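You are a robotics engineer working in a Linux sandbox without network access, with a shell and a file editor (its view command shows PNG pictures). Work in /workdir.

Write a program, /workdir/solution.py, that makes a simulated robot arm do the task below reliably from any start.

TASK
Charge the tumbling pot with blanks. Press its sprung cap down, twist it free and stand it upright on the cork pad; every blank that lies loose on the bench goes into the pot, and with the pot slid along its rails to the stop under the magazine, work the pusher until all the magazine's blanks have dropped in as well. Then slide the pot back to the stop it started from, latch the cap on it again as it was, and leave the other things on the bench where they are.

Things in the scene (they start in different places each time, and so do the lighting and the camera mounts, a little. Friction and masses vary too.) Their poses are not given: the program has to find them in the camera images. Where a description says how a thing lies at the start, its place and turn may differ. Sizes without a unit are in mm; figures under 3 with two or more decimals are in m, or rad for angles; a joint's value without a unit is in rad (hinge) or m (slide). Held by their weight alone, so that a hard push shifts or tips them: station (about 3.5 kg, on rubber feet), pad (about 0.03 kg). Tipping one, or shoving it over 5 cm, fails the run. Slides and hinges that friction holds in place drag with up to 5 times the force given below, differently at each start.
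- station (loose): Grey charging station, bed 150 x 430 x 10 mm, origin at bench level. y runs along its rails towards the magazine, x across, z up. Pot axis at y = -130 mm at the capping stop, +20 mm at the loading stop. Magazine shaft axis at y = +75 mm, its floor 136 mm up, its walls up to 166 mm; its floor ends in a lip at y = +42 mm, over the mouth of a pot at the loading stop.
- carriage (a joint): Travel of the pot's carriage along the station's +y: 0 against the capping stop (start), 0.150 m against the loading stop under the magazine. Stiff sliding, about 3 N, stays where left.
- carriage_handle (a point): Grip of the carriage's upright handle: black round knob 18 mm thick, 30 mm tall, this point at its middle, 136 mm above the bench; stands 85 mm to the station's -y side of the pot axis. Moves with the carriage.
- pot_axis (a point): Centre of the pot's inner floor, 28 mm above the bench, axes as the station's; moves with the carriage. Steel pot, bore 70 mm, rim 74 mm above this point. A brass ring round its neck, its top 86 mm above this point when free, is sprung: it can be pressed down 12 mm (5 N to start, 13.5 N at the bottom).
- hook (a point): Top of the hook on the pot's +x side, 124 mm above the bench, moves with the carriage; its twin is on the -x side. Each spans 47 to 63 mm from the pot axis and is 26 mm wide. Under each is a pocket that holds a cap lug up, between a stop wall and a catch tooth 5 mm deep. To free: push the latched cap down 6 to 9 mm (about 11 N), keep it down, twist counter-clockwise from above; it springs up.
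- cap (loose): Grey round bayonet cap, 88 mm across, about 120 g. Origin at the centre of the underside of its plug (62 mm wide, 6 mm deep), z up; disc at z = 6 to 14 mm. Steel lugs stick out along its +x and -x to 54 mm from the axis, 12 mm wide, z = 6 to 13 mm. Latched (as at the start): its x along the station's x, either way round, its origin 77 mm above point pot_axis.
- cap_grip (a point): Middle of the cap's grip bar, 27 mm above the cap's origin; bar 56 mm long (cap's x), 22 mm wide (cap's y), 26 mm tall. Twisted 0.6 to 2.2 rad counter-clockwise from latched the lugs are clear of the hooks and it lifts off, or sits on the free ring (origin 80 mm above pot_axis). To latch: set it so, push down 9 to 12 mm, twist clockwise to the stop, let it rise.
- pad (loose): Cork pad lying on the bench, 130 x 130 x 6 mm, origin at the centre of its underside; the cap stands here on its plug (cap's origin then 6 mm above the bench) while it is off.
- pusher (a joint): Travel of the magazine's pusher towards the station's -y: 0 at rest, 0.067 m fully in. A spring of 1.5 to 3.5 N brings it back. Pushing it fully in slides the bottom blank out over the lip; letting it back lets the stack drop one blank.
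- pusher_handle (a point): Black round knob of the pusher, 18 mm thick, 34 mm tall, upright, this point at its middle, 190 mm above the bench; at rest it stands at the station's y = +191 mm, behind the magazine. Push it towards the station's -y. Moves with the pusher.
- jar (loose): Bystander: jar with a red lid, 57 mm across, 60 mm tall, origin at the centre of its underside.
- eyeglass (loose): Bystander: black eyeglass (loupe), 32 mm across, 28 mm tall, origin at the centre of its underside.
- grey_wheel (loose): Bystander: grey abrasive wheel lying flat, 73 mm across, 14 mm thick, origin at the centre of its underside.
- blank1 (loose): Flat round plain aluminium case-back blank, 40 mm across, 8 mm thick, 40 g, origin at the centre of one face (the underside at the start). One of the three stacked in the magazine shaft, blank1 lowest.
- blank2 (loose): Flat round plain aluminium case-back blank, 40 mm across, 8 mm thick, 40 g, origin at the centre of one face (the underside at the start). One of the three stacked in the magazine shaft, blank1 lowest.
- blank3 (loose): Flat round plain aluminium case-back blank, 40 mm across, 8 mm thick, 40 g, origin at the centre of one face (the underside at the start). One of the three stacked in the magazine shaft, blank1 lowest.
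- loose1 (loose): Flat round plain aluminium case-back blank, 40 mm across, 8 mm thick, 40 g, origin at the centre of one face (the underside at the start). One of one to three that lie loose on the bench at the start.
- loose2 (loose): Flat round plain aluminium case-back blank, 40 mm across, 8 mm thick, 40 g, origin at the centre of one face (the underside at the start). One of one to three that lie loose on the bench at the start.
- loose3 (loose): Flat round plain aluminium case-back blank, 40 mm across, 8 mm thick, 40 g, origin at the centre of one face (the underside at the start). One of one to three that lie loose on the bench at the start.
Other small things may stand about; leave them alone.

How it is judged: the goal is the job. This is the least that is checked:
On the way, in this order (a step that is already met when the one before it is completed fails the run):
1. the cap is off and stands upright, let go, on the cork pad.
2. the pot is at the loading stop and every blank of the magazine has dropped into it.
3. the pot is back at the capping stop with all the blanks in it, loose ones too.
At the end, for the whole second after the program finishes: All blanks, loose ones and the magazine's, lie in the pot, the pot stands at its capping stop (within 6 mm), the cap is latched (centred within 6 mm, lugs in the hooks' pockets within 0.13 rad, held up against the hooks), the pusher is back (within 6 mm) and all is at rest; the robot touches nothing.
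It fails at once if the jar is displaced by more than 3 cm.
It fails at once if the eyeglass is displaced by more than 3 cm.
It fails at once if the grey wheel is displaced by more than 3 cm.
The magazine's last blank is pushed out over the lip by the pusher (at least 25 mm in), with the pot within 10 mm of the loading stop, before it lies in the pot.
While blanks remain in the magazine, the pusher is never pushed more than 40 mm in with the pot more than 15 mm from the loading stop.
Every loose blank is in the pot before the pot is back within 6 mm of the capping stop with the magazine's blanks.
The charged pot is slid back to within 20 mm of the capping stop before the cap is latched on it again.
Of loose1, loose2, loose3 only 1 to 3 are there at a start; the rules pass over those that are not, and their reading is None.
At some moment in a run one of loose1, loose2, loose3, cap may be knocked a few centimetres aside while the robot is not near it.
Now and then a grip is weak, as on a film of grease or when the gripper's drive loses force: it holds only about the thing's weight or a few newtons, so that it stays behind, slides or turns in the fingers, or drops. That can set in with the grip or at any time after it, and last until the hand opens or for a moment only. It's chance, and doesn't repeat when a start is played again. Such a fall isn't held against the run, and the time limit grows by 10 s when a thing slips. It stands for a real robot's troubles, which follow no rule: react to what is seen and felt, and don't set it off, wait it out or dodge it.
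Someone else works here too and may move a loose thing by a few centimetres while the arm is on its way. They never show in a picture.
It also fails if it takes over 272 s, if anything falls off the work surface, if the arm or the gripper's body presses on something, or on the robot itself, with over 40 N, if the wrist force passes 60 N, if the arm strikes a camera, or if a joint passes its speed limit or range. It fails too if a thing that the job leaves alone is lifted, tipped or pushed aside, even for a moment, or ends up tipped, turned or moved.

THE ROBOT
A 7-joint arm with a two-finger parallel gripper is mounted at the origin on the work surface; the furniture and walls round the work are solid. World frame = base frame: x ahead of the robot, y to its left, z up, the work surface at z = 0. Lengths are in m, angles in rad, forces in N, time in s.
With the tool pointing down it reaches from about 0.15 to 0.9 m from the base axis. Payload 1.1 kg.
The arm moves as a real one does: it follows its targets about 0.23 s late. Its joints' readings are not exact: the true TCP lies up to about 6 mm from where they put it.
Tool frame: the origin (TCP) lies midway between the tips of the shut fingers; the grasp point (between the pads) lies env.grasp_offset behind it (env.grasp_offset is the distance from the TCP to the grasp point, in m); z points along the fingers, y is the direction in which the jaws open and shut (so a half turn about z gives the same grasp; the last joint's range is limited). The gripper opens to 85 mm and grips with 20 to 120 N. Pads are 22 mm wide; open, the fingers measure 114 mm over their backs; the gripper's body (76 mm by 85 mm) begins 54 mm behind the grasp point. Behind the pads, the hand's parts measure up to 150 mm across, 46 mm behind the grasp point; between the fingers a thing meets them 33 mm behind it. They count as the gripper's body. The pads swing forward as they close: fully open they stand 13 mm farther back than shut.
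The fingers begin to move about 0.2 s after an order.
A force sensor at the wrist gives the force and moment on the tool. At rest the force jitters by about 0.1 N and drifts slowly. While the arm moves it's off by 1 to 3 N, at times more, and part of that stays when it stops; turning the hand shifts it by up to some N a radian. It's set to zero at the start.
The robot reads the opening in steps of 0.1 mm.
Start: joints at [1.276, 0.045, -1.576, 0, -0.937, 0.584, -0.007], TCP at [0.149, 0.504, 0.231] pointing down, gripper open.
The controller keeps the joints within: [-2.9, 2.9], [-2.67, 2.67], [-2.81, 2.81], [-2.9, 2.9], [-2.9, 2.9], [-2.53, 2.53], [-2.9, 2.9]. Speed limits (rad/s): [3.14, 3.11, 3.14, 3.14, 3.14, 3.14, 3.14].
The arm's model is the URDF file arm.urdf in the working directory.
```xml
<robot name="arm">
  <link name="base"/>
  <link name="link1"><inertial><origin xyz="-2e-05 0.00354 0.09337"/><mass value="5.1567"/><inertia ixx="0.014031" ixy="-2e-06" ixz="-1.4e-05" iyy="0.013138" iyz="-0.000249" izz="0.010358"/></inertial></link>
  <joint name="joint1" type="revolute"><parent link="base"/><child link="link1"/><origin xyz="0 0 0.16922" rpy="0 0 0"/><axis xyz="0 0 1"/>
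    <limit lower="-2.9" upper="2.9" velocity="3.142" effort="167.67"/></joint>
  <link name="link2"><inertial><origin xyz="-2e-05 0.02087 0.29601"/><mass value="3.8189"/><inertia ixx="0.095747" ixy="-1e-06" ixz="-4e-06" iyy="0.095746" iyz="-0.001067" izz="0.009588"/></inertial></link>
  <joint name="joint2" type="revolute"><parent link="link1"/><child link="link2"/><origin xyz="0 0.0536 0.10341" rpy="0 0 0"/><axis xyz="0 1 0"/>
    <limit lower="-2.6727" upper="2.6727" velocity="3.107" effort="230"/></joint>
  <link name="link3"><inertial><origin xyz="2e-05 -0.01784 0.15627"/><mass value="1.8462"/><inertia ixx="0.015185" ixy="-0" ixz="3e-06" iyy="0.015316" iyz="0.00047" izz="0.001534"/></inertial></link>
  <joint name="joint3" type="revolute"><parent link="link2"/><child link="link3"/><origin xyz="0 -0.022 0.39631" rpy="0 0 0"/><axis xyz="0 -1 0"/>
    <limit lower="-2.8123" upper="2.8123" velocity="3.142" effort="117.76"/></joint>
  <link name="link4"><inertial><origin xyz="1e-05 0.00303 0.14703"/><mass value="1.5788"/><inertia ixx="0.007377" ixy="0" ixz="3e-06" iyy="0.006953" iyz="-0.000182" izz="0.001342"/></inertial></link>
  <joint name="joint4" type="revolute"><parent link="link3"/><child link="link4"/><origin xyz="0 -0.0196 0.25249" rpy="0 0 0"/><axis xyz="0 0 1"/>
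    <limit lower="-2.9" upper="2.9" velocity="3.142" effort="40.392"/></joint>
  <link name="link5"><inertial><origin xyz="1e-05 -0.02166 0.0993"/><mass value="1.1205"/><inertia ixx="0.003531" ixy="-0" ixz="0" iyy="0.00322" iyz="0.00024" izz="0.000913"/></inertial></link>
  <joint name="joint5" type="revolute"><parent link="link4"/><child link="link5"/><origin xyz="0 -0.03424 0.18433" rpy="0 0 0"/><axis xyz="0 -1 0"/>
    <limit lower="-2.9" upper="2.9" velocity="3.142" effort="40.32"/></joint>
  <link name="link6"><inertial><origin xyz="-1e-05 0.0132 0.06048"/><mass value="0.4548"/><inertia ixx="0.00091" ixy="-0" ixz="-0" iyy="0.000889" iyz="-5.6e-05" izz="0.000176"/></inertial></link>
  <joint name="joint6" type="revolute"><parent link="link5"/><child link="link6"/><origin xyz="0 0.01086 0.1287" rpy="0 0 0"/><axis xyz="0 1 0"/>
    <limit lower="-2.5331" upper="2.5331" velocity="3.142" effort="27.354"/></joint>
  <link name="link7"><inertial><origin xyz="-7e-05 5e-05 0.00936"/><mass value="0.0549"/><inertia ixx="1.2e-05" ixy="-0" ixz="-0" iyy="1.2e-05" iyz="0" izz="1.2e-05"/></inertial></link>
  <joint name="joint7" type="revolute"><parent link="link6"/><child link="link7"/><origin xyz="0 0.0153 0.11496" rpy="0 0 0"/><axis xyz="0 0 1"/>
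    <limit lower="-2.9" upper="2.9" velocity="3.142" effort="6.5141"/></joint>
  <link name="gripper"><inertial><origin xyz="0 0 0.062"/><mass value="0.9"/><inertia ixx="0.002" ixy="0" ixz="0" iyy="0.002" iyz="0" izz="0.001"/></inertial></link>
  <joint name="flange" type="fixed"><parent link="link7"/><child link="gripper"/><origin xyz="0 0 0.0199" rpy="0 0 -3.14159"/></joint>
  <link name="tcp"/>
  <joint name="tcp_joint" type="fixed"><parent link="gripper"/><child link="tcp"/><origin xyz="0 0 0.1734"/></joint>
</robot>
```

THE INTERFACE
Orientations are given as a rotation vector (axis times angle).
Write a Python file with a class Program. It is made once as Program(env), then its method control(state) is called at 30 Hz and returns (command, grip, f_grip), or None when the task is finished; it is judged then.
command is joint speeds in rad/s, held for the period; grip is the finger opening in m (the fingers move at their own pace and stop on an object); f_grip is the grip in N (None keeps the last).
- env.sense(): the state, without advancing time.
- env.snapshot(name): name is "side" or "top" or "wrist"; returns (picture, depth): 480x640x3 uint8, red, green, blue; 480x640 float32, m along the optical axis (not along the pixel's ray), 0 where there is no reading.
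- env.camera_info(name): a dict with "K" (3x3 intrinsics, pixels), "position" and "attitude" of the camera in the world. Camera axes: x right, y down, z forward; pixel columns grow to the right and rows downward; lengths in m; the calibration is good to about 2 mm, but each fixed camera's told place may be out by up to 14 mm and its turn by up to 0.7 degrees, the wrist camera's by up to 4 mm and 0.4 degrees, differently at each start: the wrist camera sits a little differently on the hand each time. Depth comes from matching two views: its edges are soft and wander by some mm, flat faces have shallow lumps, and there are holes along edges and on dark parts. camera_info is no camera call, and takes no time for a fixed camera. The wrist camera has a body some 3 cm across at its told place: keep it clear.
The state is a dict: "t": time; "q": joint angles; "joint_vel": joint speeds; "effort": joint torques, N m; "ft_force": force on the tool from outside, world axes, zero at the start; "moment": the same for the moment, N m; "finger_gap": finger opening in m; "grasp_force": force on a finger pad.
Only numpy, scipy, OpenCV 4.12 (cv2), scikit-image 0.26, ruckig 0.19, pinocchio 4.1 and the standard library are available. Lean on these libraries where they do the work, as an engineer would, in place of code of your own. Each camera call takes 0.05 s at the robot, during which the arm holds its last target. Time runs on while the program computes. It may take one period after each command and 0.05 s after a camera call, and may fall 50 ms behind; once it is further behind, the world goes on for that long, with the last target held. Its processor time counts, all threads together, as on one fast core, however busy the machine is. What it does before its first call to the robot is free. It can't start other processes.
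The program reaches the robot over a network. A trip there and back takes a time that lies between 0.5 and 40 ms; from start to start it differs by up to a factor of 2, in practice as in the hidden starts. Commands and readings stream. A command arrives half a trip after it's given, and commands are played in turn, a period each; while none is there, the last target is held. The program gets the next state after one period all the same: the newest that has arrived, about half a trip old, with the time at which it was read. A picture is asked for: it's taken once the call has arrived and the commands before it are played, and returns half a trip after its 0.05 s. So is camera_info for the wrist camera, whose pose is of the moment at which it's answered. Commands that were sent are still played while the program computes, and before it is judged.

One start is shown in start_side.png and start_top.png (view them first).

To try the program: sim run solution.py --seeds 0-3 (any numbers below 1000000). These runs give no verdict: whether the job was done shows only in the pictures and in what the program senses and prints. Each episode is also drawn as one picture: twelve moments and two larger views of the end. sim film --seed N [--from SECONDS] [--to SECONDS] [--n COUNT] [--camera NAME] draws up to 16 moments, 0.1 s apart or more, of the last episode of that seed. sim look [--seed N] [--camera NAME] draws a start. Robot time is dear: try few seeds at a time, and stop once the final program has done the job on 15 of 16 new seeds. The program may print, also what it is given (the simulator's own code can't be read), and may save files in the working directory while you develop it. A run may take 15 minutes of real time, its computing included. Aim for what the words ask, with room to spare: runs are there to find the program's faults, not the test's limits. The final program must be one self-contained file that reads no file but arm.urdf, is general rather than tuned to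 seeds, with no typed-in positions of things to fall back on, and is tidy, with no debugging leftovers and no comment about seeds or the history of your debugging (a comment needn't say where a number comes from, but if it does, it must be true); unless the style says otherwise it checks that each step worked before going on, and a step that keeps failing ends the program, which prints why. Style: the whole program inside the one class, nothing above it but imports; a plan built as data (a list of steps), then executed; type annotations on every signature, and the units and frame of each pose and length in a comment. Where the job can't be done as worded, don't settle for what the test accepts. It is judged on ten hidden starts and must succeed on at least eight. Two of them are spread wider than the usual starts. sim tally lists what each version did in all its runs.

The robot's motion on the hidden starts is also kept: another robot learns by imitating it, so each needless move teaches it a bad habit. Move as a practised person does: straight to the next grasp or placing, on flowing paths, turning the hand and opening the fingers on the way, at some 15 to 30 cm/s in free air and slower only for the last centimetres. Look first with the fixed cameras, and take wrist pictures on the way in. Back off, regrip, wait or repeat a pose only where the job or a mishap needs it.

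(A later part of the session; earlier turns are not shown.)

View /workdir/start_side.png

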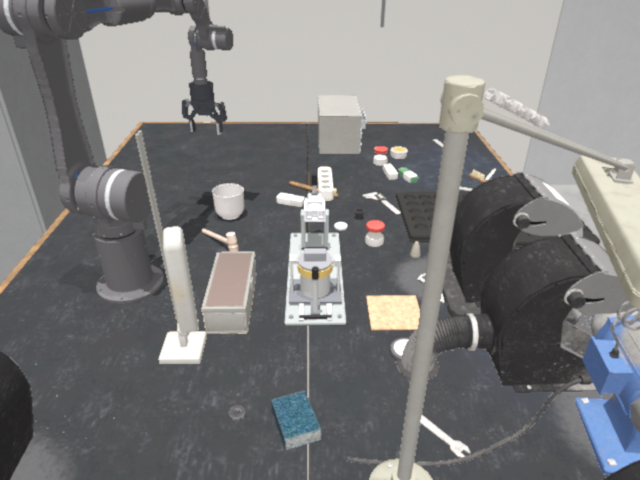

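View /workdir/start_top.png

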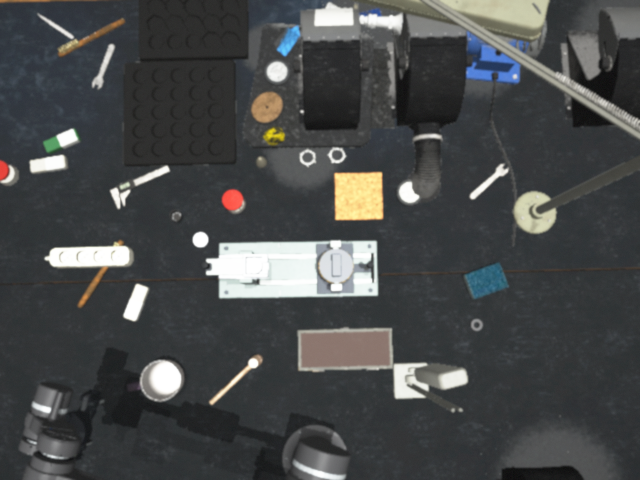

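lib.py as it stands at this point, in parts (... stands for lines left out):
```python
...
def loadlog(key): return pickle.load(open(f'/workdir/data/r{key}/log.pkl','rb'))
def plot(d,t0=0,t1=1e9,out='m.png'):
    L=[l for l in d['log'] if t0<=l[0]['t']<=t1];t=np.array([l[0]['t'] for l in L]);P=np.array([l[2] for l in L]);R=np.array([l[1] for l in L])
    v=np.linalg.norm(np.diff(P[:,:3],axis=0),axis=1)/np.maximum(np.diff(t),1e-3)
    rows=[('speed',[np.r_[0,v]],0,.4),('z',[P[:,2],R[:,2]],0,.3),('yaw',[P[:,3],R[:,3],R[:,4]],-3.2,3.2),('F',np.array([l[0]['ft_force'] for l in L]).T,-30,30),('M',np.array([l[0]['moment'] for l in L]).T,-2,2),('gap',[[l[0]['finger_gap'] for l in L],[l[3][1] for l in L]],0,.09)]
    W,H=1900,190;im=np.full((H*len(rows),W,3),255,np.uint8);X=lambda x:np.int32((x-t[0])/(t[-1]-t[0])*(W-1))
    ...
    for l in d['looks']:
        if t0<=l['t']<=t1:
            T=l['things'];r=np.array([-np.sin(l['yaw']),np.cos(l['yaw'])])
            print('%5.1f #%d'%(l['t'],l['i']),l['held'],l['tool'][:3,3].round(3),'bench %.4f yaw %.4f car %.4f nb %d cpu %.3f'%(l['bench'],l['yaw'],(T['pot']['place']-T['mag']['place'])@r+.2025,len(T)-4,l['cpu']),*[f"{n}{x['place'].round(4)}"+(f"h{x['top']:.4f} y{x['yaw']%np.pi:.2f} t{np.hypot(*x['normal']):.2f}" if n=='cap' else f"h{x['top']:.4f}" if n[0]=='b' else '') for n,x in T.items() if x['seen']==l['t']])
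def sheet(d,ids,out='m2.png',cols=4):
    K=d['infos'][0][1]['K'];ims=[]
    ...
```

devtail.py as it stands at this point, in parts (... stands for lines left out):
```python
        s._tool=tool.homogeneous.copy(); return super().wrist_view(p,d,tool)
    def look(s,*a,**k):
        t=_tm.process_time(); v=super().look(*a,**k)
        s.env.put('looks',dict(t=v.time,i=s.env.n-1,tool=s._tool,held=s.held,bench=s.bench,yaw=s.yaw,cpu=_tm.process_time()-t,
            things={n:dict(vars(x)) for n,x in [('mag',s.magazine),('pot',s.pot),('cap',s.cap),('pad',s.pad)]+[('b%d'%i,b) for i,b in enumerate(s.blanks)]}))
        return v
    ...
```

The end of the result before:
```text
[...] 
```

```bash
cd /workdir; cat > e2.py <<'E'
from ed import *
s=open('solution.py').read()
a=s.index('    # ------------------------------------------------------------------ plan')
b=s.index('    # ------------------------------------------------------------------ room for the hand')
new='''    # ------------------------------------------------------------------ the plan

    def __init__(self, env: Any) -> None:
        cv2.setNumThreads(1)
        self.env = env
        self.model = pin.buildModelFromUrdf("arm.urdf")
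        self.data, self.tcp_frame = self.model.createData(), self.model.getFrameId("tcp")
        self.plan: list[tuple[str, Callable[[], Program.Motion], int]] = [  # name, action, tries
            ("stand the cap on the pad", self.uncap, 6),
            ("put the loose blanks into the pot", self.load_blanks, 9),
            ("slide the pot to the loading stop", partial(self.slide_pot, self.TRAVEL), 4),
            ("empty the magazine into the pot", self.empty_magazine, 3),
            ("put in any blank that is still outside", self.load_blanks, 4),
            ("slide the pot back to the capping stop", partial(self.slide_pot, 0.0), 4),
            ("latch the cap on the pot", self.recap, 6),
        ]
        self.history: deque[dict] = deque(maxlen=12)  # the latest states
        self.picture_delays: list[float] = []  # s from the state before each wrist picture to the state after it
        self.opening, self.squeeze = 0.085, 40.0  # m, N: the gripper's order
        self.held: str | None = None  # "cap", "blank" or "knob"
        self.held_gap = 0.0  # m between the fingers when they took it
        self.hang = 0.0  # m from the TCP down to the top of the held cap's disc
        self.trim = np.zeros(3)  # m, world: added to the path to make up for the arm's flex or to ease a load
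        self.room = np.inf  # m left round the hand at the pose it is bound for
        self.bench = 0.0  # m, world z of the bench under the hand
        self.fill = 0.0  # m that the blanks in the pot reach above its floor
        self.blanks: list[Program.Thing] = []  # those known to lie outside the pot and the magazine
        self.dismissed: list[np.ndarray] = []  # places of things that only looked like blanks from the top
        self.stray: tuple[np.ndarray, int, float] | None = None  # a lost blank's place; blanks outside, fill then
        self.fine_map = np.full(self.MAP_SHAPE, np.nan, np.float32)  # heights (m) from the wrist camera
        self.top_error = np.zeros(2)  # m, world: to be added to places from the top camera
        self.commands = self.execute()

    def control(self, state: dict) -> Command | None:
        self.state = state
        self.history.append(state)
        return next(self.commands, None)

    def execute(self) -> Motion:
        """Run the plan; a step that fails is taken up again from how things then stand."""
        try:
            self.prepare_arm()
            self.survey()
        except self.Failed as reason:
            print(f"Stopped before moving: {reason}.")
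            return
        for name, action, tries in self.plan:
            for attempt in range(tries):
                try:
                    if attempt:
                        yield from self.recover()
                    yield from action()
                    break
                except self.Failed as reason:
                    print(f"At {self.state['t']:.1f} s, trying to {name}: {reason}.")
            else:
                print(f"Stopped: could not {name} in {tries} tries.")
                return
        yield from self.settle()
        print("Done: the pot is charged and capped.")

    def recover(self) -> Motion:
        """Brake, let go of anything that is not being carried, and look from just above the things below."""
        self.brake()
        carrying = self.held == "blank" or self.held == "cap" and self.pose[2] > self.floor_here() - 2 * self.MARGIN
        if not carrying:
            yield from self.release(max(self.opening, 0.048))
        self.lift.aim([max(self.pose[2], self.floor_here() + 0.025)], [self.CLIMB])
        yield from self.settle()
        self.look()

    def require(self, condition: bool, otherwise: str) -> None:
        if not condition:
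            raise self.Failed(otherwise)

    # ------------------------------------------------------------------ the steps

    def uncap(self) -> Motion:
        """Free the cap if it is latched, and stand it on the pad."""
        if self.held != "cap":
            if self.just_seen(self.cap) and self.cap_is_on_pad():
                return
            yield from self.grasp_cap()
            if self.cap_is_on_pot() and self.cap_twist() < 0.7:
                yield from self.press_cap()
                yield from self.twist_cap(self.TWIST)
                self.require(self.cap_twist() > 0.7, "the cap will not turn")
        yield from self.travel(self.pad_pose, looks=(0.20, 0.11, 0.05), set_down=True)
        yield from self.release(0.048)
        yield from self.rise(0.048)
        self.require(self.just_seen(self.cap) and self.cap_is_on_pad(), "the cap is not standing on the pad")

    def load_blanks(self) -> Motion:
        """Carry blanks to the pot, nearest first, until neither camera shows another."""
        while True:
            if self.held != "blank":
                if self.stray:
                    yield from self.find_stray_blank()
                if not self.blanks:
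                    self.add_blanks_from_top()
                if not self.blanks:
                    return
                yield from self.grasp_blank()
            yield from self.travel(self.drop_pose, looks=(0.12,))
            yield from self.release(0.060)
            yield from self.rise(0.012)
            self.require(self.fill > self.BLANK_THICKNESS / 2, "no blank is to be seen in the pot")

    def slide_pot(self, travel: float) -> Motion:
        """Slide the carriage to the stop at this travel (m along the station's y), and feel it arrive."""
        yield from self.grasp_knob(self.handle, self.HANDLE_TOP)
        way = np.sign(travel - self.TRAVEL / 2) * self.rails
        start, pot, distance = self.measured_pose()[:2], self.pot.place, abs(travel - self.carriage())
        self.forget(self.handle(), pot, 0.075)
        self.aim_level(start + way * (distance - 0.002), 0.17, 0.025 * way)
        drags = []
        while (self.pose[:2] - start) @ way < distance - 0.004:
            yield from self.tick()
            drags.append(-self.force()[:2] @ way)
            self.pot.place = pot + way * ((self.measured_pose()[:2] - start) @ way)
            self.require(drags[-1] < 26.0, "the carriage is blocked")
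        drag = np.median(drags[len(drags) // 2:]) if len(drags) > 12 else 15.0
        self.aim_level(start + way * (distance + 0.005 + self.FLEX * (drag + 4.0)), 0.03)
        while not self.plane.arrived:
            yield from self.tick()
            self.pot.place = pot + way * ((self.measured_pose()[:2] - start) @ way)
            if abs(travel - self.carriage()) < 0.004 and -self.force()[:2] @ way > drag + 3.0:
                break
        self.aim_level(self.measured_pose()[:2], 0.05)
        yield from self.release(0.044)
        yield from self.rise(0.012)
        self.require(abs(self.carriage() - travel) < 0.004, "the pot has not reached the stop")

    def empty_magazine(self) -> Motion:
        """Work the pusher, looking into the shaft after each stroke."""
        yield from self.grasp_knob(self.pusher, self.PUSHER_TOP)
        rest = self.pose[:2]
        for _ in range(7):
            self.require(abs(self.carriage() - self.TRAVEL) < 0.008, "the pot is not under the magazine")
            reached = 0.0
            for place in (rest - self.rails * (self.STROKE + 0.002), rest + self.rails * 0.001):
                self.aim_level(place, 0.18)
                while not self.plane.arrived:
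                    yield from self.tick()
                    slack = (self.state["finger_gap"] - self.held_gap) / 2
                    reached = max(reached, (rest - self.measured_pose()[:2]) @ self.rails - slack)
                    self.require(self.force()[:2] @ self.rails < 20.0, "the pusher is jammed")
            yield from self.settle()
            if self.magazine_is_empty(self.look()) and reached > 0.8 * self.STROKE:
                yield from self.release(0.044)
                return
        raise self.Failed("blanks are still in the magazine")

    def recap(self) -> Motion:
        """Fetch the cap, seat it, press it, twist it to the stop and let it rise."""
        if self.held != "cap":
            if self.just_seen(self.cap) and self.cap_is_latched():
                return
            yield from self.grasp_cap()
        if not self.cap_is_on_pot():
            yaw = self.latched_yaw() + self.TWIST
            yield from self.travel(
                lambda: np.array([*self.pot.place, self.cap_z(self.CAP_FREE + 0.002), yaw, 0]), looks=(0.10,), set_down=True)
        yield from self.press_cap()
        bottom = self.measured_pose()[2]
        yield from self.twist_cap(-0.12)
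        caught = self.cap_twist() < 0.1
        self.plane.aim(self.plane.position + [0, 0, 0.02, 0], [self.CREEP, self.CREEP, 0.5, 0.5])
        self.lift.aim([bottom - self.trim[2] + self.CAP_LATCHED - self.CAP_BOTTOMED + 0.001], [0.04])
        while not self.lift.arrived:
            yield from self.tick()
        yield from self.release(0.048)
        yield from self.rise(0.052)
        self.require(caught and self.just_seen(self.cap) and self.cap_is_latched(), "the cap is not latched")

    # ------------------------------------------------------------------ the cap

    def grasp_cap(self) -> Motion:
        """Take the cap by its bar, with the fingertips just over its disc so that they can press on it."""
        if self.cap.seen >= 0 and self.state["t"] - self.cap.seen > 0.1 and self.cap.missed:
            yield from self.search(self.cap.place, lambda: self.just_seen(self.cap))
            self.require(self.just_seen(self.cap), "the cap is nowhere to be seen upright")
        self.opening, start, chosen = 0.048, self.state["t"] - 0.1, self.pose

        def goal() -> np.ndarray:
            nonlocal chosen
            z = self.bench + self.cap.top - self.BAR_TOP + self.DISC_TOP + 0.015 * self.cap.tilt
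            if self.cap_is_on_pot():
                return np.array([*self.cap.place, z, self.latched_yaw() + self.cap_twist(), 0])
            nearest = chosen[3] + self.wrapped(self.cap.yaw - chosen[3], np.pi)
            options = []
            for yaw in (nearest, nearest - np.pi, nearest + np.pi):
                place = self.cap.place - (self.BAR_TOP - self.DISC_TOP) * np.array(self.cap.normal)
                options.append([*place, z, yaw, np.arcsin(self.turned(self.cap.normal, -yaw)[0]) * (self.cap.tilt > 0.05)])
            chosen = self.roomiest(np.array(options), np.array([0.0, 0.015, 0.015]), self.cap.place, 0.058)
            return chosen

        self.cap.missed = True
        yield from self.travel(goal, looks=(0.48, 0.26, 0.13, 0.05), sure=lambda: self.cap.seen > start)
        yield from self.grasp("cap", self.BAR_WIDTH, 60.0)
        self.hang = self.measured_pose()[2] - (self.bench + self.cap.top - self.BAR_TOP + self.DISC_TOP)
        self.forget(self.cap.place, self.cap.place, 0.046)

    def cap_z(self, origin: float) -> float:
        """The TCP's world z (m) that puts the held cap's origin at this height (m)."""
        return self.bench + origin + self.DISC_TOP + self.hang

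    def latched_yaw(self) -> float:
        """The hand's yaw (rad) on the latched cap: of the two, that which leaves the last joint more play."""
        return self.reachable_yaw(self.pot.place, self.yaw + self.TWIST / 2, np.pi) - self.TWIST / 2

    def pad_pose(self) -> np.ndarray:
        """The pose that stands the held cap on the pad, as near its middle as the things round it allow."""
        shifts = [(x, y) for x in (0, -0.018, 0.018) for y in (0, -0.018, 0.018)]
        yaw, z = self.plane.target[2], self.cap_z(self.PAD_TOP - 0.001)
        options = np.array([[*(self.pad.place + self.turned(shift, self.pad.yaw)), z, yaw + turn, 0]
                            for shift in shifts for turn in (0, -0.5, 0.5, -1.0, 1.0, -1.5, 1.5)])
        cost = 0.008 * np.abs(options[:, 3] - yaw) + 0.3 * np.linalg.norm(options[:, :2] - self.pad.place, axis=1)
        return self.roomiest(options, cost, self.pad.place, 0.05)

    def press_cap(self) -> Motion:
        """Push the cap down the middle of the pot, ever slower as the spring hardens, until it meets the rim."""
        self.aim_level(self.pot.place, self.CREEP)
        deepest = self.cap_z(self.CAP_BOTTOMED - 0.009)
        while self.pressure() < self.PRESS and self.pose[2] > deepest:
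            self.lift.aim([deepest - 0.001], [np.clip(0.004 * (self.PRESS + 1.0 - self.pressure()), 0.008, 0.03)])
            yield from self.tick()
            self.keep_cap_centred()
        self.lift.halt(self.lift.position - 0.05 * self.lift.velocity)
        self.require(self.pressure() > 9.0, "the ring's spring is not to be felt under the cap")
        self.require(self.measured_pose()[2] < self.cap_z(self.CAP_BOTTOMED + 0.004), "the cap will not go down")

    def twist_cap(self, twist: float) -> Motion:
        """Turn the cap, held down, to this twist (rad counter-clockwise from latched) or to a stop before it."""
        yaw = self.pose[3] + twist - self.cap_twist()
        way, free = np.sign(yaw - self.pose[3]), self.state["moment"][2]
        slow_from = yaw + 0.14 if way < 0 else np.inf * way
        while way * (yaw - self.pose[3]) > 0.002:
            if way > 0:
                self.plane.aim([*self.plane.target[:2], yaw, 0], [self.CREEP, self.CREEP, 1.4, 1.0])
            elif self.pose[3] > slow_from + 0.02:
                self.plane.aim([*self.plane.target[:2], slow_from, 0], [self.CREEP, self.CREEP, 1.4, 1.0], [0, 0, -0.2, 0])
            else:
                self.plane.aim([*self.plane.target[:2], yaw, 0], [self.CREEP, self.CREEP, 0.25, 1.0])
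            yield from self.tick()
            self.keep_cap_centred()
            self.trim[2] += 1.2e-5 * np.clip(self.pressure() - self.PRESS, -8, 15)
            if -way * (self.state["moment"][2] - free) > (0.9 if way > 0 else 0.45):
                self.halt()
                return
        yield from self.settle(0.15)

    def pressure(self) -> float:
        """The upward force (N) on the tool, over what it read in free air just before."""
        return float(self.force()[2] - self.unloaded[2])

    def keep_cap_centred(self) -> None:
        """Trim away the sideways flex of the pressing arm, but give way to a sideways load."""
        load = self.force()[:2] - self.unloaded[:2]
        drift = 0.07 * (self.pose[:2] - self.measured_pose()[:2]) + 4e-5 * (load - np.clip(load, -4, 4))
        self.trim[:2] = np.clip(self.trim[:2] + drift, -0.005, 0.005)

    # ------------------------------------------------------------------ the blanks

    def grasp_blank(self) -> Motion:
        """Take the nearest blank by its rim, turning and leaning the hand as the things round it demand."""
        blank = min(self.blanks, key=lambda other: np.linalg.norm(other.place - self.pose[:2]))
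        self.opening, start, chosen = 0.060, self.state["t"] - 0.1, self.pose

        def goal() -> np.ndarray:
            nonlocal blank, chosen
            nearest = min(self.blanks, key=lambda other: np.linalg.norm(other.place - blank.place), default=blank)
            if np.linalg.norm(nearest.place - blank.place) < 0.12:
                blank = nearest
            z = self.bench + blank.top - self.BLANK_THICKNESS + 0.001
            turn, lean = (a.ravel() for a in np.meshgrid(np.arange(-13, 14) * np.pi / 10, [0, -0.15, 0.15, -0.3, 0.3]))
            yaw = chosen[3] + turn
            ahead = np.column_stack([np.cos(yaw), np.sin(yaw)])
            options = np.column_stack([blank.place + 0.02 * lean[:, None] * ahead, z + 0.008 * np.abs(lean), yaw, lean])
            committed = np.linalg.norm(blank.place - self.pose[:2]) < 0.08
            cost = (0.005 * np.abs(turn) + 0.04 * np.abs(lean) + 0.06 * np.abs(ahead @ self.turned(blank.normal, np.pi / 2))
                    + 0.014 * committed * ((turn != 0) | (lean != chosen[4])))
            chosen = self.roomiest(options, cost, blank.place, 0.027)
            return chosen

        try:
            yield from self.travel(goal, looks=(0.22, 0.11, 0.035), sure=lambda: blank.seen > start)
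        except self.Failed:
            if blank.seen < 0:
                self.dismissed.append(blank.place)
                self.blanks = [other for other in self.blanks if other is not blank]
            raise
        self.blanks = [other for other in self.blanks if other is not blank]
        self.stray = (blank.place, len(self.blanks), self.fill)
        yield from self.grasp("blank", self.BLANK_WIDTH, 35.0)
        self.stray = None

    def drop_pose(self) -> np.ndarray:
        """The pose that holds the blank just over the pot's mouth, clear of the magazine."""
        place = self.pot.place - 0.008 * self.rails * (self.carriage() > self.TRAVEL - 0.03)
        turns = np.arange(-8, 9) * np.pi / 8
        options = np.array([[*place, self.bench + self.HOOK_TOP + 0.002, self.plane.target[2] + turn, 0] for turn in turns])
        return self.roomiest(options, 0.008 * np.abs(turns), place, 0.015)

    def find_stray_blank(self) -> Motion:
        """Account for a blank that has left the fingers: it lies somewhere outside, or has fallen into the pot."""
        place, known, fill = self.stray

        def accounted() -> bool:
            return len(self.blanks) > known or self.fill > fill + self.BLANK_THICKNESS / 2

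        if not accounted():
            self.add_blanks_from_top()
        yield from self.search(place, accounted)
        self.require(accounted() or np.linalg.norm(place - self.pot.place) < 0.08, "a dropped blank is nowhere to be seen")
        self.stray = None

    # ------------------------------------------------------------------ the fingers

    def grasp_knob(self, place: Callable[[], np.ndarray], top: float) -> Motion:
        """Take an upright knob (top: its height, m) with one finger before it and one behind it along the rails."""
        self.opening = 0.044
        turn = self.reachable_yaw(place(), self.yaw, np.pi) - self.yaw
        yield from self.travel(lambda: np.array([*place(), self.bench + top - 0.024, self.yaw + turn, 0]), looks=(0.06,))
        yield from self.grasp("knob", self.KNOB_WIDTH, 35.0)

    def grasp(self, what: str, width: float, force: float) -> Motion:
        """Shut the fingers with this force (N) on a thing of this width (m)."""
        self.opening, self.squeeze = 0.0, force
        deadline = self.state["t"] + 1.2
        while self.state["t"] < deadline:
            yield from self.tick()
            gap = self.state["finger_gap"]
            if gap < width - 0.006 or gap < width + 0.004 and abs(gap - self.history[-2]["finger_gap"]) < 0.0004:
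                break
        self.require(-0.006 < gap - width < 0.004, f"the fingers have missed the {what}")
        self.held, self.held_gap = what, gap

    def release(self, opening: float) -> Motion:
        """Open the fingers to this opening (m); return as soon as they have let go."""
        self.held, self.opening = None, opening
        enough, deadline = min(self.state["finger_gap"] + 0.004, opening - 0.002), self.state["t"] + 1.0
        while self.state["finger_gap"] < enough and self.state["t"] < deadline:
            yield from self.tick()

    def mind_load(self) -> None:
        """Follow what is held, notice its loss, and give way across the rails to a held knob."""
        if self.held == "cap":
            pose = self.measured_pose()
            self.cap = self.Thing(pose[:2], pose[2] - self.cap_z(-self.BAR_TOP), self.pose[3], seen=0.0, missed=True)
        if self.held == "knob":
            load = self.force() - self.unloaded
            load[:2] -= (load[:2] @ self.rails) * self.rails
            self.trim = np.clip(self.trim + 1.5e-5 * (load - np.clip(load, -3, 3)), -0.006, 0.006)
        elif self.held is None or abs(self.lift.velocity[0]) > 0.05:
            self.trim *= 0.92
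        if self.held and self.state["finger_gap"] < self.held_gap - 0.007:
            lost, self.held = self.held, None
            if lost == "blank":
                self.stray = (self.measured_pose()[:2], len(self.blanks), self.fill)
            raise self.Failed(f"the {lost} has slipped from the fingers")

    # ------------------------------------------------------------------ how things stand

    @property
    def rails(self) -> np.ndarray:
        """The station's +y as a world unit vector."""
        return self.turned([0, 1], self.yaw)

    def along_rails(self, y: float) -> np.ndarray:
        """The place on the station's centre line at this station y (m)."""
        return self.magazine.place + (y - self.MAGAZINE_Y) * self.rails

    def carriage(self) -> float:
        """The carriage's travel from the capping stop (m)."""
        return float((self.pot.place - self.along_rails(self.POT_AT_CAPPING)) @ self.rails)

    def handle(self) -> np.ndarray:
        """The place of the carriage's knob."""
        return self.pot.place + self.HANDLE_OFFSET * self.rails

    def pusher(self) -> np.ndarray:
        """The place of the pusher's knob at rest."""
        return self.along_rails(self.PUSHER_Y)

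    def cap_twist(self) -> float:
        """The cap's turn from latched (rad, counter-clockwise from above)."""
        return self.wrapped(self.cap.yaw - self.yaw - 1.1, np.pi) + 1.1

    def cap_is_on_pot(self) -> bool:
        return bool(np.linalg.norm(self.cap.place - self.pot.place) < 0.008 and self.cap.tilt < 0.1
                    and abs(self.cap.top - self.BAR_TOP - self.CAP_LATCHED) < 0.009)

    def cap_is_latched(self) -> bool:
        return bool(np.linalg.norm(self.cap.place - self.pot.place) < 0.005 and self.cap.tilt < 0.03
                    and abs(self.cap.top - self.BAR_TOP - self.CAP_LATCHED) < 0.0015 and abs(self.cap_twist()) < 0.11)

    def cap_is_on_pad(self) -> bool:
        offset = self.turned(self.cap.place - self.pad.place, -self.pad.yaw)
        return bool(np.abs(offset).max() < 0.034 and self.cap.tilt < 0.06
                    and abs(self.cap.top - self.BAR_TOP - self.PAD_TOP) < 0.003)

    def just_seen(self, thing: Thing) -> bool:
        return thing.seen >= max(self.state["t"] - 0.01, 0.01)

    def magazine_is_empty(self, view: View) -> bool:
        heights = view.points[self.near(view, self.along_rails(self.SHAFT_Y), 0.016) & view.level][:, 2]
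        self.require(len(heights) > 10, "the inside of the magazine is not to be seen")
        return bool(np.percentile(heights, 80) < self.SHAFT_FLOOR + self.BLANK_THICKNESS / 2)

    # ------------------------------------------------------------------ moving

    def prepare_arm(self) -> None:
        self.posture, self.joints = self.state["q"].copy(), self.state["q"].copy()  # rad: preferred, last commanded
        self.unloaded = self.force()  # N, world: the force sensor's reading in free air
        start = self.measured_pose()
        self.plane = self.Glide(start[self.PLANE], [0.8, 0.8, 5.0, 2.0], self.PERIOD)  # world x, y, yaw and lean
        self.lift = self.Glide(start[[2]], [0.9], self.PERIOD)  # world z

    @property
    def pose(self) -> np.ndarray:
        """The pose that the commanded path has reached."""
        return np.insert(self.plane.position, 2, self.lift.position)

    def measured_pose(self) -> np.ndarray:
        """The pose that the joint readings give."""
        tool = self.tool(self.state["q"])
        _, lean, yaw = pin.rpy.matrixToRpy(tool.rotation)
        return np.array([*tool.translation, yaw, lean])

    def tool(self, joints: np.ndarray) -> pin.SE3:
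        """The tool frame in the world at these joint angles (rad)."""
        pin.framesForwardKinematics(self.model, self.data, joints)
        return self.data.oMf[self.tcp_frame].copy()

    def force(self) -> np.ndarray:
        """The force on the tool (N, world), lightly smoothed."""
        return np.mean([state["ft_force"] for state in list(self.history)[-2:]], axis=0)

    def tick(self) -> Motion:
        """Follow the path for one period."""
        self.plane.advance()
        self.lift.advance()
        pose = self.pose + self.LEAD * np.insert(self.plane.velocity, 2, self.lift.velocity)
        goal = pin.SE3(pin.rpy.rpyToMatrix(np.pi, pose[4], pose[3]), pose[:3] + self.trim)
        joints = self.joints.copy()
        for _ in range(2):
            tool = self.tool(joints)
            error = np.append(goal.translation - tool.translation, pin.log3(goal.rotation @ tool.rotation.T))
            jacobian = pin.computeFrameJacobian(self.model, self.data, joints, self.tcp_frame, pin.LOCAL_WORLD_ALIGNED)
            relax = 3.0 * np.linalg.norm(error[:3]) * (self.posture - joints) * [0, 0, 0, 1, 1, 1, 0]
            damped = jacobian @ jacobian.T + 1e-5 * np.eye(6)
            joints += relax + jacobian.T @ np.linalg.solve(damped, error - jacobian @ relax)
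        speeds = (joints - self.joints) / self.PERIOD
        speeds /= max(1.0, np.abs(speeds).max() / 2.6)
        self.joints = self.joints + speeds * self.PERIOD
        yield speeds, self.opening, self.squeeze
        self.mind_load()

    def aim_level(self, place: np.ndarray, speed: float, end_velocity: Any = (0.0, 0.0)) -> None:
        """Head for a place at this speed (m/s), to pass it with this velocity (m/s, world)."""
        self.plane.aim([*place, *self.plane.position[2:]], self.plane_speeds(place, speed), [*end_velocity, 0, 0])

    def plane_speeds(self, target: np.ndarray, speed: float) -> np.ndarray:
        """Limits for world x, y (m/s), yaw and lean (rad/s) that give this speed (m/s) towards a place or pose."""
        way = np.abs(target[:2] - self.plane.position[:2])
        return np.append(speed * np.maximum(way / max(np.linalg.norm(way), 1e-6), 0.4), [self.TURN, self.TURN / 2])

    def brake(self) -> None:
        """Come smoothly to rest."""
        for glide in (self.plane, self.lift):
            glide.aim(glide.position + 0.25 * glide.velocity, glide.input.max_velocity)

    def halt(self) -> None:
        """Stop at once, taking the path back to where the lagging hand is."""
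        for glide in (self.plane, self.lift):
            glide.halt(glide.position - self.LAG * glide.velocity)

    def settle(self, joint_speed: float = 0.04) -> Motion:
        """Wait until the path has ended and the joints turn slower than this (rad/s)."""
        while not (self.plane.arrived and self.lift.arrived):
            yield from self.tick()
        for _ in range(12):
            if np.abs(self.state["joint_vel"]).max() < joint_speed:
                return
            yield from self.tick()

    def rise(self, distance: float) -> Motion:
        """Go straight up, and take a picture on the way once the hand has risen by this distance (m)."""
        z = self.measured_pose()[2] + distance
        self.lift.aim([z + 0.035], [self.CLIMB])
        while self.measured_pose()[2] < z and not self.lift.arrived:
            yield from self.tick()
        self.look()

    def search(self, place: np.ndarray, found: Callable[[], bool]) -> Motion:
        """Look down from over a place, and then from round it, until found()."""
        for offset in [(0, 0), (-0.15, 0), (0, 0.15), (0.12, 0), (0, -0.15)]:
            if found():
                return
            spot = place + self.turned(offset, self.yaw)
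            spot *= np.clip(np.linalg.norm(spot), 0.3, 0.72) / np.linalg.norm(spot)
            pose = np.array([*spot, self.bench + 0.24, self.reachable_yaw(spot, self.yaw, np.pi), 0])
            if self.floors(pose[None, self.PLANE])[0] < pose[2]:
                yield from self.travel(pose.copy, looks=())
                self.look()

    def travel(self, goal: Callable[[], np.ndarray], looks: tuple[float, ...],
               sure: Callable[[], bool] = lambda: True, set_down: bool = False) -> Motion:
        """Fly up, over and down to the pose goal() in one arc, clear of the height map.

        A wrist picture is taken, and the goal renewed, at each of the distances to go (m) in looks;
        after the last of them sure() must hold. With set_down, a support met early ends the move.
        """
        self.room, self.under_way = np.inf, False
        target = goal()
        pending = [d for d in looks if d < np.linalg.norm(target[:3] - self.pose[:3]) - 0.02] or list(looks[-1:])
        speeds = self.plane_speeds(target, self.CRUISE)
        while True:
            aside, above = np.linalg.norm(target[:2] - self.pose[:2]), self.pose[2] - target[2]
            if pending and np.hypot(aside, above) < pending[0] and self.lift.velocity[0] < 0.1:
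                pending = [distance for distance in pending if distance < np.hypot(aside, above) - 0.015]
                self.look()
                target, before = goal(), target
                if np.linalg.norm(target[:2] - before[:2]) > 0.02:
                    pending, speeds = pending or list(looks[-1:]), self.plane_speeds(target, self.CRUISE)
                self.require(len(pending) > 0 or sure(), "the thing to be grasped is not where it was")
                continue
            self.plane.aim(target[self.PLANE], speeds)
            landing = aside < 0.006 and np.abs(target[3:] - self.pose[3:]).max() < 0.08
            if landing:
                self.aim_landing(target[2])
            else:
                self.aim_arc(target)
            yield from self.tick()
            load = self.force() - self.unloaded
            if np.linalg.norm(load) < 5.0 and above > 0.012:
                self.unloaded += 0.15 * load
            if landing and self.lift.velocity[0] < 0 and load[2] > (4.5 if set_down and above < 0.02 else 9.0):
                self.halt()
                self.require(set_down and above < 0.02, "the hand has met something on the way down")
                return
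            if load[2] < -14.0 or not landing and self.under_way and np.linalg.norm(load[:2]) > 14.0:
                self.halt()
                raise self.Failed("the hand has caught on something")
            if landing and not pending and np.hypot(aside, above) < 0.003:
                return

    def aim_arc(self, target: np.ndarray) -> None:
        """Keep above all that lies on the way to a pose, and hold back the level motion while still too low for it."""
        times, path = self.plane.preview(0.08)
        floors = self.floors(path)
        slope = min(self.pose[2], target[2] + 0.025 + 0.8 * np.linalg.norm(target[:2] - self.pose[:2]))
        self.lift.aim([max(floors.max(), target[2] + 0.012, slope)], [self.CLIMB])
        shortfall = (floors - 0.9 * self.CLIMB * np.maximum(times - 0.2, 0)).max() - self.pose[2]
        self.under_way = shortfall < (0.012 if self.under_way else 0.004)
        if not self.under_way:
            self.plane.aim(self.plane.position + 0.25 * self.plane.velocity, self.plane.input.max_velocity)

    def aim_landing(self, z: float) -> None:
        """Go down to this world z (m), creeping over the last stretch, which is longer where room is short."""
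        slow_from = z + 0.008 if self.room > 0.002 else max(z + 0.008, self.floor_here() - self.MARGIN)
        if self.pose[2] > slow_from + (0.001 if self.lift.velocity[0] < -self.CREEP else 0.006):
            self.lift.aim([slow_from], [self.CLIMB], [-self.CREEP])
        else:
            self.lift.aim([z], [self.CLIMB if self.pose[2] < z - 0.01 else max(self.CREEP, -0.9 * self.lift.velocity[0])])

    def reachable_yaw(self, place: np.ndarray, yaw: float, symmetry: float) -> float:
        """Of the yaws (rad) that differ from this one by the symmetry, that nearest the last joint's middle."""
        bearing = np.arctan2(place[1], place[0])
        return bearing + self.wrapped(yaw - bearing, symmetry)

'''
open('solution.py','w').write(s[:a]+new+s[b:])
ed(("""    EXPOSURE = 0.05  # s from a picture to the first state that follows it
""","""    LAG = 0.14  # s by which the hand then still trails the path
    FLEX = 0.0006  # m/N that the arm gives sideways
    EXPOSURE = 0.05  # s that a picture takes
"""),
("0.28, 0.22, 0.035, 1.6","0.28, 0.22, 0.04, 1.6"),
("    # Sizes (m).\n","    PRESS = 15.5  # N, a little more than the ring's spring gives at the bottom\n    # Sizes (m).\n"),
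("""when the wrist camera last saw it
""","""when the wrist camera last saw it
        missed: bool = False  # whether it may have left this place unseen
"""),
("""        def aim(self, target: np.ndarray, speeds: np.ndarray) -> None:
            self.input.target_position, self.input.max_velocity = list(target), list(speeds)
""","""        def aim(self, target: Any, speeds: Any, end_velocity: Any = None) -> None:
            self.input.target_position, self.input.max_velocity = list(target), list(speeds)
            self.input.target_velocity = [0.0] * len(target) if end_velocity is None else list(end_velocity)
"""),
("self.input.current_velocity = self.input.current_acceleration = [0.0] * len(position)",
"self.input.current_velocity = self.input.target_velocity = [0.0] * len(position)\n            self.input.current_acceleration = [0.0] * len(position)"),
("""        return poses[np.argmax(2 * np.sqrt(np.minimum(room, enough) * enough) - cost - out_of_range)]
""","""        best = np.argmax(2 * np.sqrt(np.minimum(room, enough) * enough) - cost - out_of_range)
        self.room = room[best]
        return poses[best]
"""),
("""    def roomiest(""",'''    def floor_here(self) -> float:
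        """The lowest safe TCP z (m, world) where the hand now is."""
        return float(self.floors(self.plane.position[None])[0])

    def roomiest('''),
("""    def update_height_map(""",'''    def forget(self, start: np.ndarray, end: np.ndarray, radius: float) -> None:
        """Drop the wrist camera's heights within radius (m) of the line between two places: things there are moving."""
        self.draw(self.fine_map, start, end, radius, np.nan)

    def update_height_map('''),
("""        self.state = self.env.sense()
        self.history.append(self.state)
        times = [state["t"] for state in self.history]
        joints = [np.interp(times[-1] - self.EXPOSURE, times, angles) for angles in zip(*(s["q"] for s in self.history))]
""","""        self.state = self.env.sense()
        self.history.append(self.state)
        times = [state["t"] for state in self.history]
        self.picture_delays.append(times[-1] - times[-2])
        late = self.picture_delays[-1] - np.percentile(self.picture_delays, 30, method="lower")
        taken = times[-1] - self.EXPOSURE - (late if 0 < late < 0.012 else 0.0)
        joints = [np.interp(taken, times, angles) for angles in zip(*(state["q"] for state in self.history))]
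"""),
("""        self.view = self.wrist_view(picture, depth, self.tool(np.array(joints)))
        self.see_station(self.view)
        self.see_pad(self.view)
        self.see_cap_and_blanks(self.view)
        seen = self.rasterise(self.view.points)
""","""        view = self.wrist_view(picture, depth, self.tool(np.array(joints)))
        self.see_station(view)
        self.see_pad(view)
        self.see_cap_and_blanks(view)
        seen = self.rasterise(view.points)
"""),
("        return self.view\n","        return view\n"),
("""        if self.held in ("cap", "blank"):
""","""        if self.held == "cap":
            disc = z[(np.abs(np.hypot(x, y) - 0.036) < 0.005) & (x > 0.02) & (np.abs(z - 0.012) < 0.02)]
            self.hang = float(np.median(disc)) if len(disc) > 30 else self.hang
        if self.held in ("cap", "blank"):
"""),
("""        self.bench = tool.translation[2] + bench
""","""        trust = 0.4 if abs(self.lift.velocity[0]) > 0.08 else 1.0  # a picture's time is uncertain by some ms
        self.bench += trust * (tool.translation[2] + bench - self.bench)
"""),
("""        span = self.magazine.place - self.pot.place
""","""        ring = view.points[self.is_cork(view) & (np.abs(view.points[..., 2] - self.RING_TOP) < 0.002)][:, :2] - self.pot.place
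        ring = ring[np.linalg.norm(ring, axis=1) < 0.12]
        if len(ring) > 150:
            middle = np.linalg.lstsq(np.column_stack([2 * ring, np.ones(len(ring))]), (ring ** 2).sum(axis=1), rcond=None)[0][:2]
            radii = np.linalg.norm(ring - middle, axis=1)
            if abs(radii.mean() - self.RING_RADIUS) < 0.001 and radii.std() < 0.002:
                self.pot.place, self.pot.seen = self.pot.place + middle, view.time

        inside = view.points[self.near(view, self.pot.place, 0.029) & (view.points[..., 2] < self.RING_TOP + 0.002)][:, 2]
        if len(inside) > 150 and self.just_seen(self.pot):
            self.fill = float(np.percentile(inside, 95)) - self.POT_FLOOR

        span = self.magazine.place - self.pot.place
"""),
("    HANDLE_OFFSET, STROKE = -0.085, 0.067\n","    HANDLE_OFFSET, STROKE = -0.085, 0.067\n    RING_RADIUS = 0.0418  # m, to the middle of the brass ring's top face\n"),
("MAGAZINE_SIZE = (0.056, 0.063)","MAGAZINE_SIZE = (0.055, 0.060)"),
("MAGAZINE_Y = 0.0725","MAGAZINE_Y = 0.072"),
("""        self.blanks += self.white_discs(*self.look_from_top())
""","""        known = [blank.place for blank in self.blanks] + self.dismissed
        self.blanks += [disc for disc in self.white_discs(*self.look_from_top())
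                        if all(np.linalg.norm(disc.place - place) > 0.03 for place in known)]
"""),
)
meth('see_cap_and_blanks','''
    def see_cap_and_blanks(self, view: View) -> None:
        """Pick the cap's bar and the blanks out of the flat grey faces, on whatever they lie."""
        found = []
        for patch in self.patches(view.points, view.level & (view.hsv[..., 1] < 80), 40, 6000):
            if not 0.0003 < cv2.contourArea(cv2.convexHull(patch[:, :2].copy())) < 0.0015:
                continue
            centre = patch.mean(axis=0)
            normal = np.linalg.svd(patch - centre, full_matrices=False)[2][2]
            normal *= np.sign(normal[2])
            if np.std((patch - centre) @ normal) > 0.0008:
                continue
            around = view.points[self.near(view, centre[:2], 0.07)]
            drop = (centre - around) @ normal
            reach = np.linalg.norm(patch[:, :2] - centre[:2], axis=1).max() + 0.005
            on_face = (np.abs(drop) < 0.0025) & (np.linalg.norm(around[:, :2] - centre[:2], axis=1) < reach)
            middle, size, yaw = self.outline(around[on_face, :2])
            top = float(centre[2] - (middle - centre[:2]) @ normal[:2] / normal[2])
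            thing = self.Thing(middle, top, yaw + np.pi / 2, tuple(normal[:2]), view.time)
            radius = np.linalg.norm(around + drop[:, None] * normal - [*middle, top], axis=1)
            if np.abs(size - (self.BAR_WIDTH, 0.055)).max() < 0.006 and top > self.BAR_TOP - 0.004:
                at_disc = np.abs(drop - self.BAR_TOP + self.DISC_TOP) < 0.003
                within, beyond = at_disc[(radius > 0.032) & (radius < 0.041)], at_disc[(radius > 0.049) & (radius < 0.06)]
                if within.sum() > max(len(patch) / 2, 0.7 * len(within)) and 2 * beyond.sum() < len(beyond) and self.held != "cap":
                    self.cap = thing
            elif np.abs(size - self.BLANK_WIDTH + 0.001).max() < 0.004 and reach < 0.027:
                rim = drop[(radius > 0.024) & (radius < 0.030)]
                stowed = min(np.linalg.norm(middle - place) for place in (self.pot.place, self.magazine.place)) < 0.025
                on_station = np.all(np.abs(self.turned(middle - self.along_rails(0.0), -self.yaw)) < (0.08, 0.23))
                if len(rim) > 10 and np.median(rim) > 0.004 and not stowed and (top < 0.035 or on_station):
                    found.append(thing)

        def still_there(blank: Program.Thing) -> bool:
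            if any(np.linalg.norm(blank.place - other.place) < 0.03 for other in found):
                return False
            radius = 0.012 if blank.seen > 0 else 0.025
            spot = view.points[self.near(view, blank.place, radius)]
            in_full_view = len(spot) > 20 and cv2.contourArea(cv2.convexHull(spot[:, :2].copy())) > 2.3 * radius ** 2
            return not in_full_view or spot[:, 2].max() > blank.top - 0.004

        self.blanks = found + [blank for blank in self.blanks if still_there(blank)]
''')
meth('white_discs','''
    def white_discs(self, view: View, flat: np.ndarray) -> list[Thing]:
        """What looks from the top like a blank on the bench, within the arm's reach, in full light or in shade."""
        discs, dark = [], np.median(view.hsv[..., 2])
        for threshold in (0.5 * dark + 110, 0.8 * dark + 45):
            bright = (view.hsv[..., 2] > threshold) & (view.hsv[..., 1] < 60)
            for patch in self.patches(np.dstack([flat, view.points[..., 2]]), bright, 100, 300):
                places = np.ascontiguousarray(patch[:, :2])
                middle, radius = cv2.minEnclosingCircle(places)
                roundness = np.sqrt(2 * places.var(axis=0).sum()) / radius
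                solid = np.linalg.norm(places - middle, axis=1).min() < 0.004
                new = all(np.linalg.norm(disc.place - middle) > 0.02 for disc in discs)
                low = np.mean(patch[:, 2] < 0.022) > 0.5
                if 0.017 < radius < 0.0235 and roundness > 0.92 and solid and new and low and np.hypot(*middle) < 0.85:
                    discs.append(self.Thing(np.array(middle), self.BLANK_THICKNESS))
        return discs
''')
s=open('lib.py').read()
s=s.replace("v=np.linalg.norm(np.diff(P[:,:3],axis=0),axis=1)/np.maximum(np.diff(t),1e-3)","Q=np.array([fk(l[0]['q'])[:3,3] for l in L]);v=np.linalg.norm(np.diff(Q,axis=0),axis=1)/np.maximum(np.diff(t),1e-3)")
open('lib.py','w').write(s)
s=open('devtail.py').read()
s=s.replace("held=s.held,","held=s.held,fill=s.fill,hang=s.hang,")
open('devtail.py','w').write(s)
s=open('lib.py').read()
s=s.replace("""'bench %.4f yaw""","""'fill %.3f'%l['fill'],'bench %.4f yaw""")
open('lib.py','w').write(s)
E
python e2.py; ./go.sh 2; python -c "
from lib import *
import os,glob
k=max(glob.glob('data/r*'),key=os.path.getmtime)[6:]
d=load(k);plot(d);looks(d)"
```

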